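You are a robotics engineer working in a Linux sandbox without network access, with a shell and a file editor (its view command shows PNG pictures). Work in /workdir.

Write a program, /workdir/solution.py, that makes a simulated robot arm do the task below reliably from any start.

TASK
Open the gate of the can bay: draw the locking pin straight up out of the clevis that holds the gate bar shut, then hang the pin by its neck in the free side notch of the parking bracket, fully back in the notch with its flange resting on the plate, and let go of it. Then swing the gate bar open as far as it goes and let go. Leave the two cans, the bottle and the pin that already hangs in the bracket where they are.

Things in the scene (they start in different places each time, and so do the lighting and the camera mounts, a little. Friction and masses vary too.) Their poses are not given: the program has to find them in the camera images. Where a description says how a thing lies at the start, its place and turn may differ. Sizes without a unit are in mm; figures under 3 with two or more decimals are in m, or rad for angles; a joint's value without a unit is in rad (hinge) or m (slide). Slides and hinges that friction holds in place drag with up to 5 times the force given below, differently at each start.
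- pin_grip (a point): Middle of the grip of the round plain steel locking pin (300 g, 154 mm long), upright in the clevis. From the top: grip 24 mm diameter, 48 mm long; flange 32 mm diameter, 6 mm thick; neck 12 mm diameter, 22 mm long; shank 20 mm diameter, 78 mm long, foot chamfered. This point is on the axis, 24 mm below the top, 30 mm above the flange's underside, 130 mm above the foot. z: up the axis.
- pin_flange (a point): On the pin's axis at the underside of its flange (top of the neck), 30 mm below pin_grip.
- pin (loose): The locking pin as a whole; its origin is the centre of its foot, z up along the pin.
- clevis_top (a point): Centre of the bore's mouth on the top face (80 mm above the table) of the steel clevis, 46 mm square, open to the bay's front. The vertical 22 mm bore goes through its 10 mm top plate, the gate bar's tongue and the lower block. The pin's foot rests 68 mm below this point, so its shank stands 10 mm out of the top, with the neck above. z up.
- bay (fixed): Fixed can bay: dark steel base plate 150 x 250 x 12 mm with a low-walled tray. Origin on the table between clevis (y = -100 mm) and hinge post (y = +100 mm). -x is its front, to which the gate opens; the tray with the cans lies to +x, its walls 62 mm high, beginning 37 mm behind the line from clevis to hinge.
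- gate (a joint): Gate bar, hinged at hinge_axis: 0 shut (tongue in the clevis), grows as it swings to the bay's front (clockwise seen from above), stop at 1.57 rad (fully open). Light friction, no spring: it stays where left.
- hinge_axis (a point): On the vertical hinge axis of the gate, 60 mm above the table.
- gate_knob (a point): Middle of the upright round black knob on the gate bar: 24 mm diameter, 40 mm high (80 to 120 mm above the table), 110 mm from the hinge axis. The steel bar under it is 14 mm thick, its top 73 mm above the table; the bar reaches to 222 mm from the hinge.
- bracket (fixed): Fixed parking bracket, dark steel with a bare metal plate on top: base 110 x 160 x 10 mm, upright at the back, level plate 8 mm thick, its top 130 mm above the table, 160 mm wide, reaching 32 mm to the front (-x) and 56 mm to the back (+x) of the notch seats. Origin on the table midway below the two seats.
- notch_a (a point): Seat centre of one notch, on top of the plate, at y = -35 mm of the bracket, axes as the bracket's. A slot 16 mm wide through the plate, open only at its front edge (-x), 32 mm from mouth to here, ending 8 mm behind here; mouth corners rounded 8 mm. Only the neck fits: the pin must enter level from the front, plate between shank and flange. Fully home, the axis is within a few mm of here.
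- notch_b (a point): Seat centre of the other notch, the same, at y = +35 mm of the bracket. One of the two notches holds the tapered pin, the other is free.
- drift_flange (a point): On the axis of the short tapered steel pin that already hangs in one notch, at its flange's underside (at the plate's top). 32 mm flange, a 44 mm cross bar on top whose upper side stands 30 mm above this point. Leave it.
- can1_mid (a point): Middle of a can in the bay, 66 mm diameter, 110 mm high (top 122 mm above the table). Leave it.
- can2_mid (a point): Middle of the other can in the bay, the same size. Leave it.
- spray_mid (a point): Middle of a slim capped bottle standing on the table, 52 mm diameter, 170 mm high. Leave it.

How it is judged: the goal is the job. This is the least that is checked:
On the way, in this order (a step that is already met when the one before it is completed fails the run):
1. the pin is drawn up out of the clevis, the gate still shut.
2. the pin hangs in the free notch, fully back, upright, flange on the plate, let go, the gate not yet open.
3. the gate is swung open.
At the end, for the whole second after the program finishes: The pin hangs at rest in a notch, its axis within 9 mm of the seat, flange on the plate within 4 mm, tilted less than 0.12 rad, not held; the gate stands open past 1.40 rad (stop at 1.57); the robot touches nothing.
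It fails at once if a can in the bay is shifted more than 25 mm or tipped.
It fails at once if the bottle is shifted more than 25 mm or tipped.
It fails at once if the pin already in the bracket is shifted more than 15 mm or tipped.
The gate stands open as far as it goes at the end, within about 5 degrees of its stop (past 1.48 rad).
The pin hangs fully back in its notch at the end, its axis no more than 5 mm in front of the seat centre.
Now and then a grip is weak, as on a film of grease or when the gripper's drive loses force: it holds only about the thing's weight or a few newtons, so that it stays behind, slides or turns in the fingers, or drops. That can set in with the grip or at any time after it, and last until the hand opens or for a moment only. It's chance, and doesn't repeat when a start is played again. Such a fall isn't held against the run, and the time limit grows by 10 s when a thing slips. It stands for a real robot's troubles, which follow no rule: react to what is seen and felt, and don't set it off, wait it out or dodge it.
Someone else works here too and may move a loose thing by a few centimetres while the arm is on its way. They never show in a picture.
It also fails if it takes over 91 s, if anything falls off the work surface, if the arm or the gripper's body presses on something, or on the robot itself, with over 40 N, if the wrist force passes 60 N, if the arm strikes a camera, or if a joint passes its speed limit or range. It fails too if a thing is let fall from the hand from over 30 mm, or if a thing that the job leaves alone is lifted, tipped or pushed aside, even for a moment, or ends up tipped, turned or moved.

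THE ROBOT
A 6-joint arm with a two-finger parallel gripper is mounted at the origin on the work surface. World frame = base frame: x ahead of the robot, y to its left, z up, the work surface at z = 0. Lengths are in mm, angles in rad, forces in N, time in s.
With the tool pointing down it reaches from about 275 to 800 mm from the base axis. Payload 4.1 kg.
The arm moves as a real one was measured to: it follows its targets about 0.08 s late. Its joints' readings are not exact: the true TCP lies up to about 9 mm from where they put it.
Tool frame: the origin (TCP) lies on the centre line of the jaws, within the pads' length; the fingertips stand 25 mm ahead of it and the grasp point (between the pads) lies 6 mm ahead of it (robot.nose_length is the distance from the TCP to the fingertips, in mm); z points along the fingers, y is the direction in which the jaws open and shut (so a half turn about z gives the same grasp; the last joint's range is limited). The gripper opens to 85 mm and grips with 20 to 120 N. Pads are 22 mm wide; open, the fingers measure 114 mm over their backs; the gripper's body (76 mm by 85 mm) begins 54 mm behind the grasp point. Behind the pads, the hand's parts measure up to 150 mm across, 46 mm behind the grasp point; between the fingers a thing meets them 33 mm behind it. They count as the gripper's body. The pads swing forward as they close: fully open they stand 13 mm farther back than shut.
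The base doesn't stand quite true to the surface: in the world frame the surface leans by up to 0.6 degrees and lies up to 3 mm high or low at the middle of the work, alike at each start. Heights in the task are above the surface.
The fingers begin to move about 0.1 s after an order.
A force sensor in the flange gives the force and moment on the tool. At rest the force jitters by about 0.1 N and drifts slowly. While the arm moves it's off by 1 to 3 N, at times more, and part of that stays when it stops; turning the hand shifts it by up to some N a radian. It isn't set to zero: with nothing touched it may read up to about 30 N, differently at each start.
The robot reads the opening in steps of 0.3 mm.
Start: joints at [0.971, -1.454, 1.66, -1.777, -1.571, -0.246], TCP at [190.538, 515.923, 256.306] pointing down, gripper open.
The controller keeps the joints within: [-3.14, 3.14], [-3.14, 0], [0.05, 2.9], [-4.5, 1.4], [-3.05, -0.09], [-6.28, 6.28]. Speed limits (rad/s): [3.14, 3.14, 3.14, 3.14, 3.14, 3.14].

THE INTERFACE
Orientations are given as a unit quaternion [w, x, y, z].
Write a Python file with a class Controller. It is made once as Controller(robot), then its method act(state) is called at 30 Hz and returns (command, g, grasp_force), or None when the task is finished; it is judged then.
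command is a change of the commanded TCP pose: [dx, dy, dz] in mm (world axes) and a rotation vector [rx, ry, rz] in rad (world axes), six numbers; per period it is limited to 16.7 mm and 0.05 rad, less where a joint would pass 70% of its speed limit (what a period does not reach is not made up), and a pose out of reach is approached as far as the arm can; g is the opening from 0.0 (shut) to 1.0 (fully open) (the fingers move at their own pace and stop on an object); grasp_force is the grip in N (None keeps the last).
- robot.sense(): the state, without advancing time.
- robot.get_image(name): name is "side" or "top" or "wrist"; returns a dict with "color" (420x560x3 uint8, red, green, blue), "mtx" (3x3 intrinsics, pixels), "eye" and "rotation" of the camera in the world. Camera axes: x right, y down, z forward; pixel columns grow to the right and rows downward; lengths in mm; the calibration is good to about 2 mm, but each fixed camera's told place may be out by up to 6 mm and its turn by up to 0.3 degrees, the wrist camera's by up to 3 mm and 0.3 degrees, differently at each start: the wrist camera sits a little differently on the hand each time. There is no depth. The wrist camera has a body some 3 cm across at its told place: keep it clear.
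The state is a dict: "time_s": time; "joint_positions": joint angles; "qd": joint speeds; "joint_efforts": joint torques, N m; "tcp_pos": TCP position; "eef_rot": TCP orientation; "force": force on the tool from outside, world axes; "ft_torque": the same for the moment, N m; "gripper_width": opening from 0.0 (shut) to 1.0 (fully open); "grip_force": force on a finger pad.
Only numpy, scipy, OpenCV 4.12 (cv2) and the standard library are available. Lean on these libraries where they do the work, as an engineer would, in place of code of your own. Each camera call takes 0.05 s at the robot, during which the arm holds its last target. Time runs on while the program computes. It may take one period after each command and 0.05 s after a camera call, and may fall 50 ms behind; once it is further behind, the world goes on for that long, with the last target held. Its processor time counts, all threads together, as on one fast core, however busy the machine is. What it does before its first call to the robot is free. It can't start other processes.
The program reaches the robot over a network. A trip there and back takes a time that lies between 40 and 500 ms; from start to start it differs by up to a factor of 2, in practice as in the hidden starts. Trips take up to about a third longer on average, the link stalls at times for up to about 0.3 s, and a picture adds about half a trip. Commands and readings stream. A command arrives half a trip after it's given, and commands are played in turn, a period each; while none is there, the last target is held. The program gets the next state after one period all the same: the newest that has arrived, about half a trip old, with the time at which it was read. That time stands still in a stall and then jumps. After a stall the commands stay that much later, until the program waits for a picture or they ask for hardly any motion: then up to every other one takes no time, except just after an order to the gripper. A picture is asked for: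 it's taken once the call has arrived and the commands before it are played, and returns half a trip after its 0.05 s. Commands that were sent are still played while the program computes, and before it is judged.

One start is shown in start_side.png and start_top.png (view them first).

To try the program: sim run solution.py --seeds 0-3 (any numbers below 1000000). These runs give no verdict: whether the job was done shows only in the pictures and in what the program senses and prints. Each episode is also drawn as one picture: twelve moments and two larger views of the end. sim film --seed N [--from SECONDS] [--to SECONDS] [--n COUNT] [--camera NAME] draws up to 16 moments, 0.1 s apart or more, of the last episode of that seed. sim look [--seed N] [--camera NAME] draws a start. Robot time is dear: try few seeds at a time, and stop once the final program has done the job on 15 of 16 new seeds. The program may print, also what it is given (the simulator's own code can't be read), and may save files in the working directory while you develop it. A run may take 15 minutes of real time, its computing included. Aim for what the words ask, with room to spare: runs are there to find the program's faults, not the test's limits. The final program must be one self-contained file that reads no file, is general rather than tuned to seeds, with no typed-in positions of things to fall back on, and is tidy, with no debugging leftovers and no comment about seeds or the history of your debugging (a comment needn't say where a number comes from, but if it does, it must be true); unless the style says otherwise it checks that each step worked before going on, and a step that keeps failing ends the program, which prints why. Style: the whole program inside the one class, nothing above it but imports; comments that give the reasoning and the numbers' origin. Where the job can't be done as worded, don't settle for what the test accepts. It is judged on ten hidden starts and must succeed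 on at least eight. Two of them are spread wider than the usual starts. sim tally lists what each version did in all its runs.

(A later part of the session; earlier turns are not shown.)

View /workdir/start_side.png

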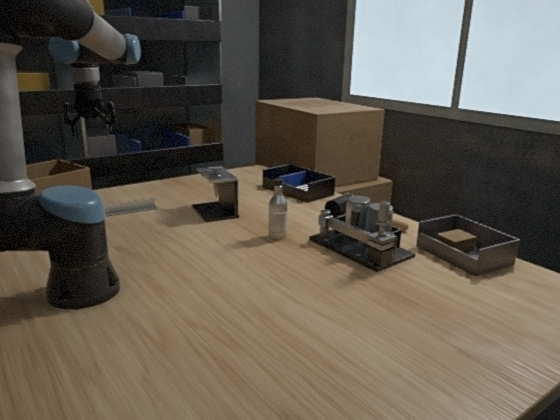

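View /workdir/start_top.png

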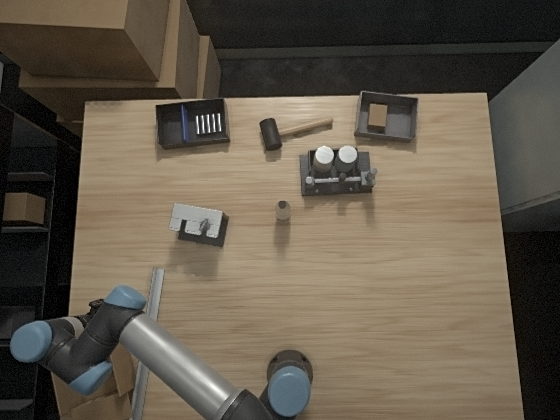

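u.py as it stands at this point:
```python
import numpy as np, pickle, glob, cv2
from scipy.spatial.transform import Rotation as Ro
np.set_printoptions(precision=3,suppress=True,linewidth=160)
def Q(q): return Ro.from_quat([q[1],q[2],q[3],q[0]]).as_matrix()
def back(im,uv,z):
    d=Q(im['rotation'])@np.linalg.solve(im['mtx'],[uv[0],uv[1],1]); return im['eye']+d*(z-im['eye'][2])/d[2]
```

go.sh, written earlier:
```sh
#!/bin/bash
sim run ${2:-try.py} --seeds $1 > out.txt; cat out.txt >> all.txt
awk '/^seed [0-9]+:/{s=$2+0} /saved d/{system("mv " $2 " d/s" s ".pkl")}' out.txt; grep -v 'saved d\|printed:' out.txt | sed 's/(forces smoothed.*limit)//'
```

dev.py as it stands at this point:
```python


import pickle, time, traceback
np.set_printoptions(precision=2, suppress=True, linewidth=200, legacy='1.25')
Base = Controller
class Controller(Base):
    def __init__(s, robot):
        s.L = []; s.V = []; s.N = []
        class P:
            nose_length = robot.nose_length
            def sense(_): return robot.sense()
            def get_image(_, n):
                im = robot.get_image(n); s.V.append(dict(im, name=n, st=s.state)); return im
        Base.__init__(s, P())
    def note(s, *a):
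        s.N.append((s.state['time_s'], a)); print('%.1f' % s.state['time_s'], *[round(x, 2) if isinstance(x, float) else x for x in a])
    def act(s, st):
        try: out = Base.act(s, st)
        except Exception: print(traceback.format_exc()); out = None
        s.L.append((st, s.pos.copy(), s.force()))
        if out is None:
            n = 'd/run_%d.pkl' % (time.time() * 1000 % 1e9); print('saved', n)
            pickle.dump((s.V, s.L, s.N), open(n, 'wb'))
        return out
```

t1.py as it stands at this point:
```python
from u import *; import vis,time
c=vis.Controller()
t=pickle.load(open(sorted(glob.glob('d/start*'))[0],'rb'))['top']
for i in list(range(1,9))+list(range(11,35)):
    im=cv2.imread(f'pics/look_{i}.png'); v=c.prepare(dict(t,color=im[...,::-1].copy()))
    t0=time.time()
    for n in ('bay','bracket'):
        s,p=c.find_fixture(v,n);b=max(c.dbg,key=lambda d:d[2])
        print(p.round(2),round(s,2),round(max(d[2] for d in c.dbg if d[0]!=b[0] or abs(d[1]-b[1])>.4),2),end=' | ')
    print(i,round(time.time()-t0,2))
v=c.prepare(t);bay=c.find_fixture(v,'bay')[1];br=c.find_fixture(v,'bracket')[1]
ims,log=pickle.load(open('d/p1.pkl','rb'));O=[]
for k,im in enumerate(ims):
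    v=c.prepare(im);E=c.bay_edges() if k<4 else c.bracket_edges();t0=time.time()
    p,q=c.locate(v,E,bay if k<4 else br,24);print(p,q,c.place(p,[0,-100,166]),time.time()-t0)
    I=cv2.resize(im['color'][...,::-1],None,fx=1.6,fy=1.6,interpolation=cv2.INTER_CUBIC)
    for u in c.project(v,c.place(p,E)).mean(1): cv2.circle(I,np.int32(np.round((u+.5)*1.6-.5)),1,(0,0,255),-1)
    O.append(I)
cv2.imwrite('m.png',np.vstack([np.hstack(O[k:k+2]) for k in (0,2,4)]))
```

```bash
cd /workdir; cat > solution.py <<'E'
from itertools import product

import cv2
import numpy as np
from scipy.interpolate import BPoly
from scipy.ndimage import map_coordinates
from scipy.optimize import least_squares
from scipy.spatial.transform import Rotation


class Controller:
    """Draws the locking pin, hangs it in the free notch and swings the gate open.

    The top camera finds the fixtures roughly. Before each contact their edges are fitted in a
    wrist picture taken close by, so that the arm's own error (up to 9 mm) cancels. The slot's
    end, the plate's top and the gate's stop are found by touch.

    The job is one generator that yields a command per period. Units are mm, rad, N and s. Sizes
    come from the task sheet unless marked as measured. A fixture's pose is (x, y, z, yaw).
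    """

    class Failure(Exception):
        """The job cannot go on; the text says why."""

    class Retry(Exception):
        """A step did not work: let go, look where things are and try again."""

    DT = 1 / 30
    UP = np.array([0.0, 0.0, 1.0])
    TRIES = 4
    AJAR = 0.53        # 45 mm: 10 mm to spare on each side of pin or knob, and the hand stays slim
    TRAVEL_Z = 245     # TCP height at which the fingertips pass 50 mm over the bottle
    CARRY_Z = 355      # the pin's foot passes over the bottle even after sliding 35 mm in the pads
    GRASP_AHEAD = 6    # from the TCP to the grasp point
    WRIST_BEHIND = 248  # from the TCP to the wrist's centre, worked out from the start pose
    SENSOR_LEVER = 0.26  # m from force sensor to pads, measured as moment / force at the gate's stop
    PLATE_Z = 130
    GATE_STOP = 1.57
    # The pin's sections (bottom, top, radius) about its flange's underside: shank, neck, flange,
    # grip. Its faceted, chamfered outline looks up to 0.5 mm slimmer than the sheet's radii.
    PIN = ((-100, -22, 9.8), (-22, 0, 5.9), (0, 6, 15.6), (6, 54, 11.5))

    def __init__(self, robot):
        self.robot = robot
        self.job = self.run()
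        self.opening, self.squeeze = self.AJAR, 25.0
        self.holding = False
        self.jaw_offset = 0.0  # where the wrist camera sees the middle of the jaws, along tool y

    def act(self, state):
        self.state = state
        return next(self.job, None)

    # ------------------------------------------------------------------ the job

    def run(self):
        self.pos = np.array(self.state["tcp_pos"], float)
        self.rot = self.rotation(self.state["eef_rot"])
        heading = self.rot.apply([1, 0, 0])
        self.yaw, self.tilt = np.arctan2(heading[1], heading[0]), 0.0
        self.home = (self.pos, self.yaw)
        self.bias = self.wrench()
        try:
            yield from self.survey()
            yield from self.park_pin()
            yield from self.open_gate()
        except (self.Failure, self.Retry) as reason:
            print(f"Stopped: {reason}.")

    def survey(self):
        """Find both fixtures, the bottle and the free notch."""
        self.overview = yield from self.look("top")
        self.bay = self.find_fixture(self.overview, "bay")
        self.bracket = self.find_fixture(self.overview, "bracket")
        self.bottle = self.find_bottle(self.overview)
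        # The errors of top camera, arm and wrist camera add up to about 24 mm at worst.
        view = yield from self.inspect_bracket(0, doubt=24)
        self.notch_y = self.find_free_notch(view)
        yield from self.move(self.place(self.bay, (-20, -60, self.TRAVEL_Z)), self.bay[3])
        view = yield from self.look()
        self.bay, quality = self.locate(view, self.bay_edges(0), self.bay, doubt=24)
        if quality < 0.4:
            raise self.Failure("the wrist camera cannot make out the bay")

    def park_pin(self):
        """Fetch the pin from wherever it is until it is seen hanging fully back in the notch."""
        hanging = None
        for _ in range(self.TRIES):
            try:
                if hanging is None:
                    yield from self.fetch_pin()
                    yield from self.hang_pin()
                else:
                    yield from self.grip_upright_pin(hanging, self.bracket[3])
                    yield from self.move(self.pos + 5 * self.UP, speed=30)
                    yield from self.push_home()
                    yield from self.set_down()
            except self.Retry as reason:
                print(f"Trying again: {reason}.")
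            yield from self.let_go()
            view = yield from self.inspect_bracket(self.notch_y)
            hanging = self.find_upright_pin(view, self.bracket, np.arange(-32, 4), self.notch_y, self.PLATE_Z)
            if hanging is not None:
                depth = self.local(self.bracket, hanging)[0]
                print(f"The pin hangs in the notch, {depth:+.1f} mm from the seat (+ is back).")
                if depth > -2.5:  # half of the 5 mm allowed, the rest is for the camera's error
                    return
        raise self.Failure("the pin is still not home in its notch after several tries")

    def open_gate(self):
        """Swing the gate by its knob until it is seen standing at its stop."""
        angle = yield from self.inspect_gate(0.0)
        for _ in range(self.TRIES):
            try:
                yield from self.swing_gate(angle)
            except self.Retry as reason:
                print(f"Trying again: {reason}.")
            yield from self.let_go()
            angle = yield from self.inspect_gate(self.bay[3] - self.yaw)
            print(f"The gate stands at {angle:.2f} rad.")
            if angle > self.GATE_STOP - 0.045:  # half of the 0.09 rad allowed
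                return
        raise self.Failure("the gate is still not fully open after several tries")

    # ------------------------------------------------------------------ handling the pin

    def fetch_pin(self):
        """Take the pin from the clevis, or else the table; end above the front of the notch."""
        if np.linalg.norm(self.local(self.bay, self.pos)[:2] - (0, -100)) > 60:
            yield from self.move(self.place(self.bay, (0, -100, self.TRAVEL_Z)), self.bay[3])
        yield from self.move(self.place(self.bay, (0, -100, 208)), self.bay[3])  # tips 17 mm over it
        view = yield from self.look()
        self.bay, _ = self.locate(view, self.bay_edges(0), self.bay)
        flange = self.find_upright_pin(view, self.bay, (-2, -1, 0, 1, 2), -100, 112)
        if flange is None:
            yield from self.pick_up_fallen_pin()
            return
        yield from self.grip_upright_pin(flange, self.bay[3])
        # 68 mm of shank are in the bore, with 1 mm of play: give way sideways while drawing.
        if not (yield from self.move(self.pos + 75 * self.UP, speed=110, limit=25, soft=np.eye(3)[:2])):
            raise self.Failure("the pin jams in the clevis")
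        yield from self.move(np.r_[self.pos[:2], self.bay[2] + self.CARRY_Z])
        target = self.place(self.bracket, (-54, self.notch_y, self.CARRY_Z))
        yield from self.move(target, self.bracket[3], via=self.plan_carry(target))

    def plan_carry(self, target):
        """Control points of a path bowed out over bare table, where a fall would do least harm."""
        def bow(leave, arrive):
            return [self.pos - leave * self.heading(self.bay[3]), target - arrive * self.heading(self.bracket[3])]

        def cost(via):
            path = self.curve([self.pos, *via, target], np.linspace(0, 1, 30))
            gap = self.clearance(path * (1, 1, 0) + 10 * self.UP)
            # A toppling pin reaches about its own length; the arm needs room near its base.
            risk = 1 + 4 * np.clip(1 - gap / 150, 0, 1) ** 2 + np.maximum(370 - np.hypot(*path.T[:2]), 0)
            return np.linalg.norm(np.diff(path, axis=0), axis=1) @ risk[1:]

        return min((bow(*depths) for depths in product((0, 60, 120, 180), repeat=2)), key=cost)

    def grip_upright_pin(self, flange, yaw):
        # Grasp point 31 mm over the flange's underside: the fingertips stop 6 mm short of the
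        # flange and the pin's top 10 mm short of the palm.
        self.held = np.array([0.0, 31.0, 0.0, self.jaw_offset])
        yield from self.grip(flange + 31 * self.UP, yaw, 0.0, run_in=55, squeeze=80)

    def hang_pin(self):
        """From above the front of the notch: line the neck up with the slot, push in, set down."""
        # At x = -54 the shank stands 12 mm clear of the plate's front edge. With the flange 105 mm
        # over the plate nothing can touch yet, however the pin has turned in the fingers.
        yield from self.move_pin((-54, self.notch_y, self.PLATE_Z + 105))
        yield from self.inspect_held_pin()
        for _ in range(self.TRIES):
            # 7 mm over the plate puts its 8 mm in the middle of the 22 mm neck.
            yield from self.move_pin((-54, self.notch_y, self.PLATE_Z + 7), speed=250)
            yield from self.inspect_held_pin()
            yield from self.move_pin((-52, self.notch_y, self.PLATE_Z + 7))
            if (yield from self.push_home()):
                yield from self.set_down()
                return
            print("Trying again: the pin caught on the mouth of the notch.")
            back = (-54 - self.pin_in_bracket()[0]) * self.heading(self.bracket[3])
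            yield from self.move(self.pos + back, speed=60)
        raise self.Failure("the pin will not enter the notch")

    def push_home(self):
        """Slide the pin to the slot's end. Tell whether it is in far enough to be let go."""
        back, across = self.heading(self.bracket[3]), [self.heading(self.bracket[3] + np.pi / 2)]
        yield from self.tare()
        near = self.pos + (-3 - self.pin_in_bracket()[0]) * back
        if (yield from self.move(near, speed=50, limit=8, soft=across)):
            # The neck meets the slot's end 2 mm behind the seat; easing off 0.7 mm unloads it.
            if (yield from self.touch(back, 10, lambda: -self.force() @ back > 2.5)):
                yield from self.move(self.state["tcp_pos"] - 0.7 * back)
                return True
        yield from self.inspect_held_pin()
        x, _, z = self.pin_in_bracket()
        return x > -16 and z > self.PLATE_Z - 5  # the whole flange is over the plate

    def set_down(self):
        """Lower the pin until the plate takes most of its 3 N."""
        if (yield from self.touch(-self.UP, 13, lambda: self.force()[2] > 2.0)):
            yield from self.move(np.r_[self.pos[:2], self.state["tcp_pos"][2]])

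    def pick_up_fallen_pin(self):
        """Take the lying pin with the hand leaning one way; leaning the other way stands it up."""
        print("The pin is in neither clevis nor notch: searching the table.")
        yield from self.move(np.r_[self.pos[:2], self.TRAVEL_Z])
        yield from self.move(*self.home)  # arm and shadows as in the first picture
        view = yield from self.look("top")
        self.bottle = self.find_bottle(view)
        middle, yaw = self.find_change(view)
        facing = np.arctan2(middle[1], middle[0])
        yield from self.move(np.r_[middle[:2], 220] - 20 * self.heading(facing), facing)
        for _ in range(2 * self.TRIES):  # it may still be rolling
            before = middle
            middle, yaw = self.find_lying_pin((yield from self.look()), middle, yaw)
            if np.linalg.norm(middle - before) < 1:
                break
        # The pin's middle is 23 mm from its flange. Taking it 34 mm beyond the flange and 10 mm
        # above its axis keeps the corners of the slanting pads off both flange and table.
        spot = middle + self.lying_axes(yaw) @ (10, 0, 23 + 34)
        tilt, hang_yaw = self.plan_pick_up(spot, yaw)
        self.held = np.array([-10.0, 34.0, np.pi / 2 - 0.06 - tilt, self.jaw_offset])
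        above = np.r_[self.tcp_for(spot, yaw, tilt)[:2], 220]
        yield from self.move(above, self.nearest_turn(yaw), tilt)
        yield from self.grip(spot, self.yaw, tilt, run_in=40, squeeze=80)
        yield from self.move(np.r_[self.pos[:2], self.CARRY_Z - 25])
        yield from self.move_pin((-54, self.notch_y, self.CARRY_Z - 45), self.nearest_turn(hang_yaw))

    def plan_pick_up(self, spot, yaw):
        """The hand's tilt for taking the lying pin and its yaw for hanging it, both with room."""
        def room(grasp, yaw, tilt):
            rot, tcp = self.attitude(yaw, tilt), self.tcp_for(grasp, yaw, tilt)
            wrist = tcp - rot.apply([0, 0, self.WRIST_BEHIND])
            if not 280 < np.hypot(*wrist[:2]) < 780:  # within the sheet's reach
                return -1.0
            return self.clearance(tcp + rot.apply(self.hand_points())).min()

        notch = self.place(self.bracket, [(x, self.notch_y, self.PLATE_Z + 34) for x in (-54, 0)])
        # Best is 45 degrees each way, and the hand in front of the bracket, jaws across the slot.
        for tilt in np.radians([45, 55, 35, 25, 15]):
            if min(room(spot + z * self.UP, yaw, tilt) for z in range(0, 160, 20)) < 4:
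                continue
            for turn in np.radians([180, 150, 210, 120, 240, 0, 90, 270]):
                if min(room(p, self.bracket[3] + turn, tilt - np.pi / 2) for p in notch) > 8:
                    return tilt, self.bracket[3] + turn
        raise self.Failure("the fallen pin lies where the hand has no room to take it")

    def move_pin(self, flange, yaw=None, speed=350):
        """Bring the held pin upright, its flange at a point given in the bracket's frame."""
        yaw, tilt = self.yaw if yaw is None else yaw, -self.held[2]
        offset = self.attitude(yaw, tilt).apply(self.held_frame(self.held)[1])
        yield from self.move(self.place(self.bracket, flange) - offset, yaw, tilt, speed)

    def pin_in_bracket(self):
        return self.local(self.bracket, self.pos + self.rot.apply(self.held_frame(self.held)[1]))

    def held_frame(self, held):
        """The held pin's axes and flange in the tool frame.

        Flat pads leave it free to shift across its axis, to slide along it and to pitch about the
        jaws' direction; the fourth number is the jaws' middle as the camera sees it.
        """
        shift, slide, pitch, side = held
        c, s = np.cos(pitch), np.sin(pitch)
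        axes = np.array([[c, 0, -s], [0, -1, 0], [-s, 0, -c]])
        return axes, (0, side, self.GRASP_AHEAD) + axes @ (shift, 0, -slide)

    # ------------------------------------------------------------------ handling the gate

    def swing_gate(self, angle):
        """Take the knob with the jaws along the bar, away from the cans, and turn with the gate."""
        hinge = self.place(self.bay, (0, 100, 0))
        # Grasp point 110 mm up: the fingertips stay 11 mm above the foot of the knob.
        yield from self.grip(self.knob(angle, 110), self.bay[3] - angle, 0.0, run_in=45, squeeze=30)
        sweep = max(self.GATE_STOP - 0.05 - angle, 0)  # the last 5 mm of the knob's arc go by touch
        for share in np.diff(self.ease(np.pi / 2 * sweep / 0.7)):
            drag, radial = self.pad_force()
            if np.hypot(drag, radial) > 25:  # the hinge's friction measured under 5 N
                raise self.Retry("the gate resists")
            arm = self.pos - hinge
            arc = Rotation.from_euler("z", -share * sweep).apply(arm) - arm
            yield from self.step(arc + self.give_way(radial) * self.rot.apply([0, 1, 0]), -share * sweep)
        yield from self.settle()
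        drag = max(self.pad_force()[0], 0)
        ahead = -self.heading(self.yaw)
        if (yield from self.touch(ahead, 14, lambda: self.pad_force()[0] > drag + 4)):
            yield from self.move(self.state["tcp_pos"] - 0.3 * ahead)

    def knob(self, angle, z):
        return self.place(self.bay, (-110 * np.sin(angle), 100 - 110 * np.cos(angle), z))

    # ------------------------------------------------------------------ going to look

    def look(self, camera="wrist"):
        yield from self.settle()
        return self.prepare(self.robot.get_image(camera))

    def inspect_bracket(self, y, doubt=4):
        """Measure the bracket from where the fingers hide none of its plate; return the picture."""
        yield from self.move(self.place(self.bracket, (-25, y, self.TRAVEL_Z)), self.bracket[3], 0.0)
        for _ in range(self.TRIES):
            view = yield from self.look()
            pose, quality = self.locate(view, self.bracket_edges(), self.bracket, doubt)
            if quality > 0.45:
                self.bracket = pose
                return view
            doubt += 8
        raise self.Failure("the wrist camera cannot make out the bracket")

    def inspect_held_pin(self):
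        """Measure how the pin sits in the fingers, and the bracket in the same picture."""
        view = yield from self.look()
        rot, tcp = self.rotation(self.state["eef_rot"]).as_matrix(), self.state["tcp_pos"]

        def frame(held):
            axes, flange = self.held_frame(held)
            return rot @ axes, tcp + rot @ flange

        for span in (0.12, 0.6):  # search widely only if it is not about where it was
            shift, _, pitch, side = self.held
            options = product([shift], np.arange(25, 68, 1.5), pitch + np.arange(-span, span + 0.01, 0.03),
                              side + np.array([-1.5, 0, 1.5]))
            held, quality = self.fit_pin(view, frame, options, spread=(0.2, 3, 0.03, 1))
            if quality > 0.5:
                break
        else:
            raise self.Failure("the wrist camera cannot make out the pin in the fingers")
        self.held, self.jaw_offset = held, held[3]
        pose, quality = self.locate(view, self.bracket_edges(), self.bracket)
        if quality > 0.55:  # otherwise too much of it is hidden and the last fit stands
            self.bracket = pose

    def inspect_gate(self, expected):
        """Measure the bay and the gate's angle from above the place where the knob should be."""
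        yield from self.move(self.knob(expected, self.TRAVEL_Z - 15), self.bay[3] - expected)
        view = yield from self.look()

        def model(params):
            return self.place(params, self.bay_edges(params[4]))

        start = self.search(view, model, [np.r_[self.bay, a] for a in np.arange(0, 1.62, 0.01)])
        params, quality = self.fit(view, model, start, (5, 5, 5, 0.02, 0.1))
        if quality < 0.4:
            raise self.Failure("the wrist camera cannot make out the gate")
        self.bay = params[:4]
        return params[4]

    # ------------------------------------------------------------------ moving and feeling

    def step(self, shift=0.0, turn=0.0, lean=0.0):
        """One period. The commanded pose is the sum of the commands, all well within the limits."""
        if self.holding and self.width() < 18:  # pin and knob are 24 mm thick
            self.holding = False
            raise self.Retry("it slipped out of the fingers")
        self.yaw, self.tilt = self.yaw + turn, self.tilt + lean
        pos, rot = self.pos + shift, self.attitude(self.yaw, self.tilt)
        command = np.r_[pos - self.pos, (rot * self.rot.inv()).as_rotvec()]
        self.pos, self.rot = pos, rot
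        yield command, self.opening, self.squeeze

    def ease(self, seconds):
        """Progress from 0 to 1 per period along a half cosine; its peak rate is pi / 2 of the mean."""
        return (1 - np.cos(np.linspace(0, np.pi, int(seconds / self.DT) + 3))) / 2

    def move(self, target, yaw=None, tilt=None, speed=400, via=(), limit=np.inf, soft=()):
        """Move smoothly, giving way along the soft axes. Stop and return False at the force limit."""
        angles = np.array([0 if yaw is None else yaw - self.yaw, 0 if tilt is None else tilt - self.tilt])
        points = [self.pos, *via, target]
        length = 20 * np.linalg.norm(np.diff(self.curve(points, np.linspace(0, 1, 21)), axis=0), axis=1).max()
        # 400 mm/s and 1.3 rad/s stay under the interface's 500 and 1.5; at most 1.2 m/s^2.
        seconds = max(np.pi / 2 * np.hypot(length / speed, np.linalg.norm(angles) / 1.3),
                      np.pi * np.sqrt(length / 2400))
        progress = self.ease(seconds)
        for shift, share in zip(np.diff(self.curve(points, progress), axis=0), np.diff(progress)):
            if np.linalg.norm(self.force()) > limit:
                return False
            yield from self.step(shift + self.comply(soft), *(share * angles))
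        return True

    def touch(self, direction, distance, felt):
        """Creep at 6 mm/s until felt() or for the given distance; tell whether it was felt."""
        start = self.pos
        for _ in range(int(distance / 2 / self.DT)):
            if felt():
                return True
            reached, sent = (self.state["tcp_pos"] - start) @ direction, (self.pos - start) @ direction
            if reached > distance - 0.3:
                break
            # Contacts measured about 12 N/mm: never run far ahead of the readings, even in a stall.
            yield from self.step(0.2 * direction * (sent < min(distance, reached + 1.5)))
        return False

    def settle(self):
        """Hold still until the late readings show that the arm has arrived."""
        for _ in range(40):
            yield from self.step()
            error = np.linalg.norm(self.state["tcp_pos"] - self.pos)
            if error < 1.0 and np.abs(self.state["qd"]).max() < 0.01:
                return
        if error > 8:
            raise self.Failure("the arm does not reach its target")

    def grip(self, spot, yaw, tilt, run_in, squeeze):
        """Come straight down on a 24 mm round part and close on it."""
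        target = self.tcp_for(spot, yaw, tilt)
        yield from self.move(np.r_[target[:2], self.pos[2]], yaw, tilt)
        yield from self.move(target + run_in * self.UP)
        yield from self.tare()
        if not (yield from self.move(target, speed=70, limit=10)):
            raise self.Retry("the fingers met something on the way down")
        yield from self.tare()
        # Close gently and let the part centre the hand before squeezing.
        self.opening, self.squeeze = 0.0, 20.0
        jaws, gripped = [self.rot.apply([0, 1, 0])], 0
        for _ in range(45):
            yield from self.step(self.comply(jaws))
            gripped += self.width() < 26
            if gripped == 4:
                self.squeeze = squeeze
            if gripped == 12:
                break
        if not 18 < self.width() < 27:
            raise self.Retry(f"the fingers closed to {self.width():.0f} mm instead of 24")
        self.holding = True

    def let_go(self):
        """Open the fingers and rise clear of everything."""
        self.holding = False
        yield from self.settle()
        self.opening = self.AJAR
        for _ in range(45):
            yield from self.step()
            if self.width() > 85 * self.AJAR - 3:
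                break
        else:
            raise self.Failure("the gripper does not open")
        yield from self.move(np.r_[self.pos[:2], max(self.pos[2], self.TRAVEL_Z)], speed=250)

    def width(self):
        return 85 * self.state["gripper_width"]

    def wrench(self):
        """Force and moment in the tool frame, where the sensor's offset is nearly constant."""
        return self.rotation(self.state["eef_rot"]).inv().apply([self.state["force"], self.state["ft_torque"]])

    def tare(self):
        yield from self.settle()
        readings = []
        for _ in range(3):
            yield from self.step()
            readings.append(self.wrench())
        self.bias = np.mean(readings, axis=0)

    def force(self):
        """Force on the tool since the last tare, in world axes."""
        return self.rot.apply((self.wrench() - self.bias)[0])

    def pad_force(self):
        """Force on the pads along tool x and y, from the moment.

        While the hand turns, the force reading was measured to drift by 10 N/rad, this by 2.
        """
        moment = (self.wrench() - self.bias)[1]
        return np.array([moment[1], -moment[0]]) / self.SENSOR_LEVER

    def give_way(self, force):
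        """Shift per period: 0.2 mm/s per N beyond the noise, stable at 12 N/mm and 0.3 s of delay."""
        return np.clip(0.2 * (force - np.clip(force, -1.5, 1.5)), -5, 5) * self.DT

    def comply(self, axes):
        return sum(self.give_way(self.force() @ axis) * axis for axis in axes)

    def tcp_for(self, grasp, yaw, tilt):
        return grasp - self.attitude(yaw, tilt).apply([0, self.jaw_offset, self.GRASP_AHEAD])

    def nearest_turn(self, yaw):
        """The same yaw, reached by the shortest turn that keeps the last joint within its range."""
        options = [y for y in yaw + 2 * np.pi * np.arange(-2, 3) if abs(y) < 4.5]
        return min(options, key=lambda y: abs(y - self.yaw))

    # ------------------------------------------------------------------ geometry

    @staticmethod
    def rotation(quaternion):
        return Rotation.from_quat(np.roll(quaternion, -1))

    @staticmethod
    def attitude(yaw, tilt):
        """Tool down, its x (the camera's side) towards yaw, the fingers tipped that way by tilt."""
        return Rotation.from_euler("yxz", [tilt, np.pi, yaw])

    @staticmethod
    def heading(yaw):
        return np.array([np.cos(yaw), np.sin(yaw), 0.0])

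    @staticmethod
    def lying_axes(yaw):
        """Axes of a lying pin whose foot points to yaw. Flange and foot prop it up by 6 in 100."""
        return Rotation.from_euler("yz", [0.06 - np.pi / 2, yaw]).as_matrix()

    @staticmethod
    def curve(points, progress):
        return BPoly(np.array(points)[:, None], [0, 1])(progress)

    @staticmethod
    def place(pose, points):
        """From a fixture's frame to the world."""
        c, s = np.cos(pose[3]), np.sin(pose[3])
        return np.asarray(points, float) @ np.array([[c, s, 0], [-s, c, 0], [0, 0, 1]]) + pose[:3]

    def local(self, pose, points):
        """From the world to a fixture's frame."""
        return self.place((0, 0, 0, -pose[3]), points - pose[:3])

    @staticmethod
    def ring(x, y, z, radius, count=24):
        a = np.linspace(0, 2 * np.pi, count + 1)
        return np.c_[x + radius * np.cos(a), y + radius * np.sin(a), np.full_like(a, z)]

    @staticmethod
    def line(a, b, spacing=3.0):
        return np.linspace(a, b, int(np.linalg.norm(np.subtract(a, b)) / spacing) + 2)

    def outline(self, x0, x1, y0, y1, z, spacing=3.0):
        corners = [(x0, y0, z), (x1, y0, z), (x1, y1, z), (x0, y1, z)]
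        return [self.line(corners[i - 1], corners[i], spacing) for i in range(4)]

    @staticmethod
    def pieces(*curves):
        """Cut polylines into short straight edges: an array of (edge, end, xyz)."""
        return np.concatenate([np.stack([c[:-1], c[1:]], axis=1) for c in curves])

    def solids(self, name):
        """A fixture as convex parts from the bottom up, each with a shade: 1 dark, 2 bright.

        Where base plates, tray, cans and hinge cap lie was measured in wrist pictures.
        """
        def box(*spans):
            return np.array(list(product(*spans)), float)

        def post(x, y, z0, z1, radius):
            return np.r_[self.ring(x, y, z0, radius, 12), self.ring(x, y, z1, radius, 12)]

        if name == "bay":
            return [(box((-35, 115), (-125, 125), (0, 12)), 1),    # base
                    (box((37, 112), (-70, 100), (12, 62)), 1),     # tray
                    (box((-7, 7), (-100, 100), (59, 73)), 2),      # bar
                    (box((-23, 23), (-123, -77), (60, 80)), 2),    # clevis
                    (post(0, 100, 60, 88, 13), 2),                 # hinge
                    (post(0, -100, 80, 166, 12), 2),               # pin
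                    (post(73, 50, 80, 122, 33), 2),                # cans
                    (post(73, -28, 80, 122, 33), 2)]
        return [(box((-50, 60), (-80, 80), (0, 10)), 1),           # base
                (box((44, 56), (-80, 80), (10, 122)), 1),          # upright
                (box((-32, 56), (-80, 80), (122, 130)), 2),        # plate
                (box((-32, 8), (27, 43), (130,)), 1),              # slots
                (box((-32, 8), (-43, -27), (130,)), 1)]

    def hand_points(self):
        """Points on the half-open hand in the tool frame: pads, knuckles, body and camera."""
        sections = ((25, 11, 31), (5, 11, 36), (-15, 16, 50), (-35, 20, 58), (-50, 38, 55),
                    (-80, 38, 43), (-110, 38, 43), (-150, 45, 45), (-200, 45, 45))
        curves = [c for z, x, y in sections for c in self.outline(-x, x, -y, y, z, 15)]
        return np.concatenate(curves + self.outline(50, 88, -32, 6, -100, 15) + self.outline(50, 88, -32, 6, -138, 15))

    def clearance(self, points):
        """Distance of each point from the fixtures, the tapered pin and the bottle."""
        def gap(pose, corners):
            p = self.local(pose, points)
            return np.linalg.norm(p - np.clip(p, corners.min(0) * (1, 1, 0), corners.max(0)), axis=1)

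        parts = [(self.bay, c) for c, _ in self.solids("bay")] + [(self.bracket, c) for c, _ in self.solids("bracket")]
        parts.append((self.bracket, self.ring(0, -self.notch_y, self.PLATE_Z + 30, 22)))
        parts.append((np.r_[self.bottle, 0, 0], self.ring(0, 0, 178, 26 + 10)))  # top camera's error added
        return np.min([gap(*part) for part in parts], axis=0)

    def bay_edges(self, angle):
        """Top edges of base and clevis, and of the hinge cap, knob and bar of the gate at an angle."""
        gate = self.pieces(self.ring(0, 0, 88, 12), self.ring(0, -110, 120, 11.5, 36),
                           *[self.line((x, -25, 73), (x, -175, 73), 5) for x in (-6.5, 6.5)])
        fixed = self.pieces(*self.outline(-35, 115, -125, 125, 12, 6), *self.outline(-23, 23, -123, -77, 80))
        return np.r_[fixed, self.place((0, 100, 0, -angle), gate)]

    def bracket_edges(self):
        """The straight top edges of the plate and its slots."""
        half = ((56, 0, 56, 80), (-24, 80, 56, 80), (-32, 51, -32, 72), (-32, 0, -32, 19),
                (-24, 43, 8, 43), (-24, 27, 8, 27), (8, 27, 8, 43))
        return self.pieces(*[self.line((x0, s * y0, self.PLATE_Z), (x1, s * y1, self.PLATE_Z))
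                             for x0, y0, x1, y1 in half for s in (-1, 1)])

    def pin_edges(self, eye, lowest):
        """The pin's rims and flanks above a height that show from an eye, all in the pin's frame."""
        curves = [self.ring(0, 0, z, r, 36) for _, z, r in self.PIN[2:]] + [self.ring(0, 0, -98, 9.8)]
        for (z0, z1, r), side in product(self.PIN, (-1, 1)):
            rim = r * self.heading(np.arctan2(eye[1], eye[0]) + side * np.arccos(min(r / np.hypot(*eye[:2]), 1)))
            curves.append(self.line(rim + z0 * self.UP, rim + z1 * self.UP, 4))
        edges = self.pieces(*curves)
        middle = edges.mean(1)
        x, y, z = (middle + np.linspace(0.005, 0.7, 140)[:, None, None] * (eye - middle)).T
        hidden = np.any([(z > z0) & (z < z1) & (np.hypot(x, y) < r - 0.3) for z0, z1, r in self.PIN], axis=(0, 2))
        return edges[~hidden & (middle[:, 2] > lowest)]

    # ------------------------------------------------------------------ pictures

    def prepare(self, picture):
        """Add two maps scaled by the table's wood, so that the lighting drops out.

        "grey" is 0 on wood and 1 on colourless steel; "light" is the log of the brightness.
        """
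        rgb = cv2.GaussianBlur(picture["color"].astype(np.float32), (0, 0), 0.9)
        light = rgb.mean(2)
        warmth = (rgb[..., 0] - rgb[..., 2]) / (light + 10)
        wood = (warmth > 0.5 * np.percentile(warmth, 90)) & (light > 0.4 * np.percentile(light, 90))
        return dict(picture, R=self.rotation(picture["rotation"]).as_matrix(),
                    grey=np.clip(1 - warmth / np.median(warmth[wood]), 0, 1),
                    light=np.log((light + 20) / (np.median(light[wood]) + 20)))

    @staticmethod
    def project(view, points):
        h = (points - view["eye"]) @ view["R"] @ view["mtx"].T
        return h[..., :2] / np.maximum(h[..., 2:], 1.0)

    @staticmethod
    def unproject(view, pixel, z):
        ray = view["R"] @ np.linalg.solve(view["mtx"], [pixel[0], pixel[1], 1.0])
        return view["eye"] + ray * (z - view["eye"][2]) / ray[2]

    @staticmethod
    def sample(image, pixels):
        return map_coordinates(image, [pixels[..., 1], pixels[..., 0]], order=1, mode="nearest")

    def plan_view(self, view, image, z):
        """An image laid on a level 2 mm grid: the grid's points, their values, which are in reach."""
        x, y = np.mgrid[100:860:2.0, -700:700:2.0]
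        points = np.dstack([x, y, np.full_like(x, z)])
        return points, self.sample(image, self.project(view, points)), (np.hypot(x, y) > 200) & (np.hypot(x, y) < 800)

    def find_fixture(self, view, name):
        """Draw the fixture at each turn over each grey patch in reach; keep the best likeness."""
        steel = cv2.morphologyEx(np.uint8(view["grey"] > 0.4), cv2.MORPH_CLOSE, np.ones((3, 3)))
        steel = cv2.morphologyEx(steel, cv2.MORPH_OPEN, np.ones((5, 5)))
        _, _, stats, centres = cv2.connectedComponentsWithStats(steel)
        solids, best, best_pose = self.solids(name), 0.95, None  # true matches measured 1.14 or more
        for (x, y, w, h, area), centre in zip(stats[1:], centres[1:]):
            spot = self.unproject(view, centre, 60)
            if not (800 < area < 12000 and 275 < np.hypot(*spot[:2]) < 870):
                continue
            left, top = max(x - 40, 0), max(y - 40, 0)
            grey, light = (view[key][top:y + h + 40, left:x + w + 40] for key in ("grey", "light"))
            for yaw in np.radians(np.arange(-90, 91, 3)):
                drawing = np.zeros_like(steel)
                for corners, shade in solids:
                    pixels = self.project(view, self.place((*spot[:2], 0, yaw), corners))
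                    cv2.fillConvexPoly(drawing, cv2.convexHull(np.int32(16 * pixels)), shade, shift=4)
                u, v, du, dv = cv2.boundingRect(drawing)
                patch = np.pad(drawing[v:v + dv, u:u + du], 5)
                if np.any(np.greater(patch.shape, grey.shape)):
                    continue
                match = cv2.matchTemplate(grey, np.float32(patch > 0), cv2.TM_CCOEFF_NORMED)
                _, score, _, (a, b) = cv2.minMaxLoc(match)
                seen = light[b:b + patch.shape[0], a:a + patch.shape[1]]
                score += 0.5 * np.corrcoef(seen[patch > 0], patch[patch > 0])[0, 1]
                if score > best:
                    moved = centre + (left + a - u + 5, top + b - v + 5)
                    best, best_pose = score, np.r_[self.unproject(view, moved, 60)[:2], 0, yaw]
        if best_pose is None:
            raise self.Failure(f"the top camera cannot find the {name}")
        return best_pose

    def find_bottle(self, view):
        """The bottle's cap: the spot away from the fixtures that is darker than all around it."""
        points, light, allowed = self.plan_view(view, view["light"], 170)
        spots = cv2.morphologyEx(light, cv2.MORPH_BLACKHAT, cv2.getStructuringElement(cv2.MORPH_ELLIPSE, (19, 19)))
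        steel = cv2.morphologyEx(np.uint8(view["grey"] > 0.5), cv2.MORPH_OPEN, np.ones((9, 9)))
        allowed &= self.plan_view(view, cv2.dilate(steel, np.ones((11, 11))), 170)[1] == 0
        rim = np.min([np.roll(light, np.int32(np.round(p[:2])), (0, 1)) for p in self.ring(0, 0, 0, 10, 12)], axis=0)
        score = cv2.blur(np.minimum(spots, rim - light), (3, 3)) * allowed
        return points[np.unravel_index(score.argmax(), score.shape)][:2]

    def find_change(self, view):
        """Middle and direction of the pin-sized streak that the first top picture did not show."""
        change = sum(np.minimum(abs(view[key] - self.overview[key]), 0.5) for key in ("grey", "light"))
        z = (self.bay[2] + self.bracket[2]) / 2 + 14.6  # the axis at the middle of a lying pin
        points, change, allowed = self.plan_view(view, change, z)
        x, y = np.mgrid[-80:81:2, -80:81:2]
        best, found = 0.1, None
        for yaw in np.radians(np.arange(0, 180, 6)):
            along, across = x * np.cos(yaw) + y * np.sin(yaw), y * np.cos(yaw) - x * np.sin(yaw)
            streak = np.float32((abs(along) < 77) & (abs(across) < 11))
            score = cv2.filter2D(change, -1, streak / streak.sum()) * allowed
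            if score.max() > best:
                best, found = score.max(), (points[np.unravel_index(score.argmax(), score.shape)], yaw)
        if found is None:
            raise self.Failure("the pin is nowhere to be seen")
        return found

    def find_free_notch(self, view):
        """Only the free slot shows the dark base between two strips of bright plate."""
        def brightness(y, offsets):
            points = self.place(self.bracket, [(x, y + d, self.PLATE_Z) for x in range(-8, 6, 2) for d in offsets])
            return self.sample(view["light"], self.project(view, points))

        contrast = {y: np.median(brightness(y, (-13, -11, 11, 13))) - np.percentile(brightness(y, (-4, -2, 0, 2, 4)), 70)
                    for y in (-35, 35)}
        free = max(contrast, key=contrast.get)
        if contrast[free] - contrast[-free] < 0.08:
            raise self.Failure("cannot tell which notch is free")
        return free

    def find_upright_pin(self, view, pose, xs, y, z):
        """The flange of the pin if it stands at (one of xs, y, z) of a fixture, otherwise None."""
        def frame(params):
            return np.eye(3), self.place(pose, params)

        params, quality = self.fit_pin(view, frame, product(xs, (y - 1.5, y, y + 1.5), [z]), (2, 2, 0.2), lowest=0)
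        return self.place(pose, (*params[:2], z)) if quality > 0.55 else None

    def find_lying_pin(self, view, middle, yaw):
        """Refine the lying pin's middle and the direction of its foot, trying it both ways round."""
        def frame(params):
            axes = self.lying_axes(params[2])
            return axes, np.r_[params[:2], middle[2]] + 23 * axes[:, 2]

        fits = []
        for way in (yaw, yaw + np.pi):
            options = [np.r_[self.place((*middle, way), (a, b, 0))[:2], way + turn] for a, b, turn in
                       product(np.arange(-24, 25, 4), np.arange(-24, 25, 2), np.arange(-0.15, 0.16, 0.05))]
            fits.append(self.fit_pin(view, frame, options, (5, 5, 0.1)))
        params, quality = max(fits, key=lambda fit: fit[1])
        if quality < 0.5:
            raise self.Failure("the fallen pin does not lie flat and in the open")
        return np.r_[params[:2], middle[2]], params[2]

    def locate(self, view, edges, pose, doubt=4):
        """Fit a fixture's pose, given one that is out by no more than doubt."""
        def model(params):
            return self.place(params, edges)

        steps = np.arange(-doubt, doubt + 1, 2.0)
        start = self.search(view, model, [pose + (x, y, 0, 0) for x in steps for y in steps])
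        return self.fit(view, model, start, (10, 10, 10, 0.1))

    def fit_pin(self, view, frame, options, spread, lowest=-np.inf):
        """Fit the pin, starting from the best option; frame(params) gives its axes and flange."""
        def model_near(params):
            axes, flange = frame(params)
            edges = self.pin_edges((view["eye"] - flange) @ axes, lowest)

            def model(params):
                axes, flange = frame(params)
                return edges @ axes.T + flange

            return model

        options = np.array(list(options), float)
        start = self.search(view, model_near(options.mean(0)), options)
        return self.fit(view, model_near(start), start, spread, reaches=(4, 3, 2, 2))

    def trace(self, view, edges):
        """The edges in a picture: their middles, their unit normals and which lie within it."""
        ends = self.project(view, edges)
        along = ends[..., 1, :] - ends[..., 0, :]
        normals = along[..., ::-1] * (1, -1) / (np.linalg.norm(along, axis=-1, keepdims=True) + 1e-9)
        pixels = ends.mean(-2)
        return pixels, normals, np.all((pixels > 4) & (pixels < np.array(view["grey"].shape[::-1]) - 5), axis=-1)

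    def contrast(self, view, pixels, across):
        return np.hypot(*[self.sample(view[key], pixels + across) - self.sample(view[key], pixels - across)
                          for key in ("grey", "light")])

    def search(self, view, model, options):
        """The option with the most contrast across its edges, capped so that no one edge decides."""
        pixels, normals, inside = self.trace(view, np.array([model(option) for option in options]))
        return options[np.argmax(np.mean(inside * np.minimum(self.contrast(view, pixels, 2.5 * normals), 0.5), axis=1))]

    def fit(self, view, model, start, spread, reaches=(7, 5, 3, 2, 2)):
        """Pull the model's edges onto the picture's, looking fewer pixels aside in each round.

        Leaving the start by spread costs as much as missing one edge by a pixel. Returns the
        parameters and the share of the edges that found a match.
        """
        params = start
        for reach in reaches:
            pixels, normals, inside = self.trace(view, model(params))
            offsets = np.arange(-reach, reach + 0.1, 0.25)
            strength = self.contrast(view, pixels[:, None] + offsets[:, None] * normals[:, None], normals[:, None])
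            peak = np.argmax(strength * (1 - 0.3 * (offsets / reach) ** 2), axis=1)
            found = pixels + offsets[peak, None] * normals
            weight = inside * np.clip((strength.max(1) - 0.05) / 0.2, 0, 1)  # fainter than 0.05 is noise

            def miss(p):
                return np.sum((self.project(view, model(p)).mean(1) - found) * normals, axis=1)

            def residuals(p):  # arcsinh tames the edges that are hidden or have caught on a wrong one
                return np.r_[weight * np.arcsinh(miss(p) * 4 / reach) * reach / 4, (p - start) / spread]

            params = least_squares(residuals, params, x_scale=spread, max_nfev=12).x
        matched = (abs(miss(params)) < 1.2) & (weight > 0.25)
        return params, matched.sum() / max(inside.sum(), 0.5 * len(inside))
E
cat > dev.py <<'E'


import pickle, time, traceback, inspect
np.set_printoptions(precision=2, suppress=True, linewidth=200, legacy='1.25')
Base = Controller
class Controller(Base):
    def __init__(s, robot):
        s.L = []; s.V = []; s.N = []; s.t0=None; s.n=0; s.was=False
        class P:
            nose_length = robot.nose_length
            def sense(_): return robot.sense()
            def get_image(_, n):
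                im = robot.get_image(n); s.V.append(dict(im, name=n, st=s.state, who=inspect.currentframe().f_back.f_back.f_code.co_name, ctx={k:np.copy(getattr(s,k)) for k in ('bay','bracket','held','notch_y','bottle') if hasattr(s,k)})); return im
        Base.__init__(s, P())
    def note(s, *a):
        s.N.append((s.state['time_s'], a)); print('%.1f' % s.state['time_s'], *[round(x, 2) if isinstance(x, float) else x for x in a])
    def fit(s, *a, **k):
        r = Base.fit(s, *a, **k); f=inspect.currentframe().f_back; s.note('v%d'%(len(s.V)-1), f.f_back.f_code.co_name, f.f_code.co_name, *r); return r
    def touch(s, d, *a):
        p=s.pos; r = yield from Base.touch(s, d, *a); s.note('touch', d, r, (s.state['tcp_pos']-p)@d); return r
    def act(s, st):
        try: out = Base.act(s, st)
        except Exception: print(traceback.format_exc()); out = None
        s.L.append((st, s.pos.copy(), s.force()))
        if s.holding and not s.was:
            s.n+=1
            if s.n in INJECT: s.t0=st['time_s']+INJECT[s.n][0]; s.inj=INJECT[s.n]; s.left=s.inj[1]
        s.was=s.holding
        if out is not None and s.t0 and st['time_s']>s.t0 and s.left>0:
            if s.left==s.inj[1]: s.note('INJECT')
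            s.left-=1; out=(out[0],max(out[1],0.31),out[2])
        if out is None:
            n = 'd/run_%d.pkl' % (time.time() * 1000 % 1e9); print('saved', n)
            pickle.dump((s.V, s.L, s.N), open(n, 'wb'))
        return out
INJECT={}
E
cat > t1.py <<'E'
from u import *; import solution,time
c=solution.Controller(None)
t=pickle.load(open(sorted(glob.glob('d/start*'))[0],'rb'))['top'];O=[]
for i in list(range(1,9))+list(range(11,35)):
    im=cv2.imread(f'pics/look_{i}.png'); v=c.prepare(dict(t,color=im[...,::-1].copy()))
    a,b=[c.find_fixture(v,n) for n in ('bay','bracket')];p=c.find_bottle(v)
    print(i,c.local(a,np.r_[p,0])[:2].round(),c.local(b,np.r_[p,0])[:2].round(),p)
E
python3 t1.py; cat solution.py dev.py > try.py; ./go.sh 1-4
```

```text
1 [ -56. -306.] [ 54. 189.] [564.  -8.]
2 [-11. 260.] [  25. -320.] [572.  42.]
3 [ -99. -245.] [-131.   87.] [480. -34.]
4 [120. 179.] [ 174. -244.] [590.  18.]
5 [ -39. -294.] [-82. 173.] [456.   6.]
6 [-247.  182.] [ -72. -292.] [456.  -2.]
7 [ -73. -167.] [-10. 142.] [484.   6.]
8 [ 60. 177.] [ -69. -328.] [554. -10.]
11 [-160. -214.] [ 32. 156.] [526.  16.]
12 [-73. 188.] [-155.  -59.] [390.  70.]
13 [ 122. -169.] [ -8. 145.] [544. -60.]
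14 [ -89. -175.] [-128.  302.] [490. -20.]
15 [-211.  248.] [  25. -278.] [516.  32.]
16 [-219.  189.] [ -33. -274.] [504.   2.]
17 [ 26. 361.] [-160.   34.] [330. 140.]
18 [355. -19.] [209. 224.] [760. -60.]
19 [-219.  231.] [-190. -187.] [494.   6.]
20 [  -2. -203.] [ 41. 165.] [566. -32.]
21 [-56. 217.] [-123. -205.] [514. -34.]
22 [  5. 193.] [ -33. -132.] [504.  40.]
23 [-75. 221.] [-173.  -69.] [490.   8.]
24 [  27. -189.] [-126.  276.] [512. -16.]
25 [-66. 320.] [ -75. -229.] [586.  16.]
26 [ 109. -219.] [-23. 195.] [594. -10.]
27 [-123.  288.] [ -83. -160.] [498.  36.]
28 [ 151. -214.] [ -3. 212.] [558. -24.]
29 [  -9. -271.] [-100.  297.] [524. -36.]
30 [-112.  206.] [-100. -129.] [476.  -6.]
31 [ 100. -312.] [195. 304.] [614.  44.]
32 [ -41. -193.] [-30. 160.] [446. -70.]
33 [  42. -178.] [  6. 141.] [574. -36.]
34 [-49. 207.] [  -7. -187.] [530. -38.]
seed 1: ran (38.3 s, 0.81 s of it while the program computed)
  peaks : {'wrist_N': 21.43, 'joint_speed': 0.31}
    3.0 v1 inspect_bracket locate [601.33 342.03   6.99  -0.09] 0.91
    5.8 v2 survey locate [ 564.8  -232.12    5.75   -0.1 ] 0.73
    6.8 v3 fetch_pin locate [ 564.81 -231.97    5.73   -0.1 ] 0.69
    6.8 v3 find_upright_pin fit_pin [  -0.81 -100.03  112.01] 0.7
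    16.4 v4 inspect_held_pin fit_pin [-0.09 30.63  0.01 -0.79] 0.78
    16.4 v4 inspect_held_pin locate [601.86 341.92   7.25  -0.09] 0.89
    17.6 v5 inspect_held_pin fit_pin [-0.19 30.77  0.01 -0.82] 0.72
    17.6 v5 inspect_held_pin locate [602.12 341.78   7.61  -0.08] 0.82
    20.7 touch [ 1.   -0.08  0.  ] True 3.75
    22.4 touch [-0. -0. -1.] True 8.71
    24.0 v6 inspect_bracket locate [601.72 342.24   6.99  -0.09] 0.79
    24.0 v6 find_upright_pin fit_pin [  0.99 -35.86 129.96] 0.69
    The pin hangs in the notch, +1.0 mm from the seat (+ is back).
    26.6 v7 open_gate inspect_gate [ 564.93 -232.27    6.67   -0.1     0.  ] 0.73
    34.7 touch [ 0.05  1.   -0.  ] True 4.05
    36.6 v8 open_gate inspect_gate [ 567.39 -234.11    5.55   -0.08    1.58] 0.74
    The gate stands at 1.58 rad.
seed 2: ran (36.23 s, 0.8 s of it while the program computed)
  peaks : {'wrist_N': 10.79, 'joint_speed': 0.26}
    4.2 v1 inspect_bracket locate [ 557.13 -131.65    7.13   -0.41] 0.91
    6.0 v2 survey locate [558.25 237.73   3.25   0.06] 0.65
    7.0 v3 fetch_pin locate [559.26 237.57   4.92   0.06] 0.63
    7.0 v3 find_upright_pin fit_pin [  -0.74 -100.23  112.02] 0.79
    14.7 v4 inspect_held_pin fit_pin [ 0.03 30.28 -0.    1.08] 0.77
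    14.7 v4 inspect_held_pin locate [ 557.39 -132.52    7.01   -0.41] 0.95
    15.8 v5 inspect_held_pin fit_pin [ 0.03 30.44  0.    1.09] 0.75
    15.8 v5 inspect_held_pin locate [ 557.74 -132.49    6.9    -0.41] 0.89
    19.2 touch [ 0.92 -0.4   0.  ] True 4.03
    20.6 touch [-0. -0. -1.] True 6.98
    22.4 v6 inspect_bracket locate [ 557.43 -132.01    6.73   -0.41] 0.82
    22.4 v6 find_upright_pin fit_pin [  0.93 -35.01 130.  ] 0.62
    The pin hangs in the notch, +0.9 mm from the seat (+ is back).
    24.4 v7 open_gate inspect_gate [558.19 237.62   4.8    0.06   0.01] 0.79
    32.5 touch [-0.11  0.99 -0.  ] True 2.52
    34.5 v8 open_gate inspect_gate [557.63 239.45   4.6    0.07   1.53] 0.67
    The gate stands at 1.53 rad.
seed 3: ran (37.49 s, 0.73 s of it while the program computed)
  peaks : {'wrist_N': 29.63, 'joint_speed': 0.4}
    2.9 v1 inspect_bracket locate [479.88 305.78   7.33  -0.32] 0.92
    5.5 v2 survey locate [ 503.05 -189.43    5.71    0.28] 0.69
    6.4 v3 fetch_pin locate [ 503.8  -189.16    7.73    0.28] 0.69
    6.4 v3 find_upright_pin fit_pin [ -0.37 -99.67 111.96] 0.77
    16.4 v4 inspect_held_pin fit_pin [ 0.01 30.56 -0.01  1.02] 0.71
    16.4 v4 inspect_held_pin locate [479.36 305.79   7.31  -0.31] 0.9
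    17.5 v5 inspect_held_pin fit_pin [-0.03 30.5   0.    0.44] 0.72
    17.5 v5 inspect_held_pin locate [479.77 305.32   7.69  -0.31] 0.85
    20.7 touch [ 0.95 -0.3   0.  ] True 5.12
    22.0 touch [-0. -0. -1.] True 6.6
    23.7 v6 inspect_bracket locate [479.27 305.95   7.19  -0.31] 0.8
    23.7 v6 find_upright_pin fit_pin [  2.7   34.01 129.99] 0.62
    The pin hangs in the notch, +2.7 mm from the seat (+ is back).
    26.3 v7 open_gate inspect_gate [ 503.14 -189.64    7.52    0.28    0.  ] 0.79
    34.0 touch [-0.32  0.95 -0.  ] True 4.08
    35.9 v8 open_gate inspect_gate [ 502.31 -192.      7.11    0.29    1.58] 0.71
    The gate stands at 1.58 rad.
seed 4: ran (36.73 s, 0.77 s of it while the program computed)
  peaks : {'wrist_N': 18.24, 'joint_speed': 0.33}
    4.2 v1 inspect_bracket locate [ 506.89 -194.7     4.72   -0.3 ] 0.89
    6.3 v2 survey locate [589.17 278.23   2.97  -0.22] 0.67
    7.2 v3 fetch_pin locate [589.48 277.77   2.79  -0.22] 0.65
    7.2 v3 find_upright_pin fit_pin [  -0.66 -100.95  111.95] 0.75
    15.4 v4 inspect_held_pin fit_pin [-0.01 31.3   0.01  0.04] 0.61
    15.4 v4 inspect_held_pin locate [ 507.23 -194.83    4.77   -0.3 ] 0.89
    16.6 v5 inspect_held_pin fit_pin [-0.03 29.28  0.01 -0.06] 0.59
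    16.6 v5 inspect_held_pin locate [ 507.32 -195.1     4.89   -0.3 ] 0.79
    19.8 touch [ 0.95 -0.3   0.  ] True 4.66
    21.0 touch [-0. -0. -1.] True 5.78
    22.6 v6 inspect_bracket locate [ 507.11 -194.56    4.39   -0.3 ] 0.76
    22.6 v6 find_upright_pin fit_pin [  1.54 -35.72 130.01] 0.68
    The pin hangs in the notch, +1.5 mm from the seat (+ is back).
    25.0 v7 open_gate inspect_gate [589.56 278.     3.52  -0.21   0.01] 0.84
    33.0 touch [ 0.16  0.99 -0.  ] True 5.01
    35.1 v8 open_gate inspect_gate [587.34 277.06   2.7   -0.2    1.58] 0.76
    The gate stands at 1.58 rad.
seed 1 drawn, picture: /workdir/pics/film_9_1.png
seed 2 drawn, picture: /workdir/pics/film_9_2.png
seed 3 drawn, picture: /workdir/pics/film_9_3.png
seed 4 drawn, picture: /workdir/pics/film_9_4.png
4 run
```

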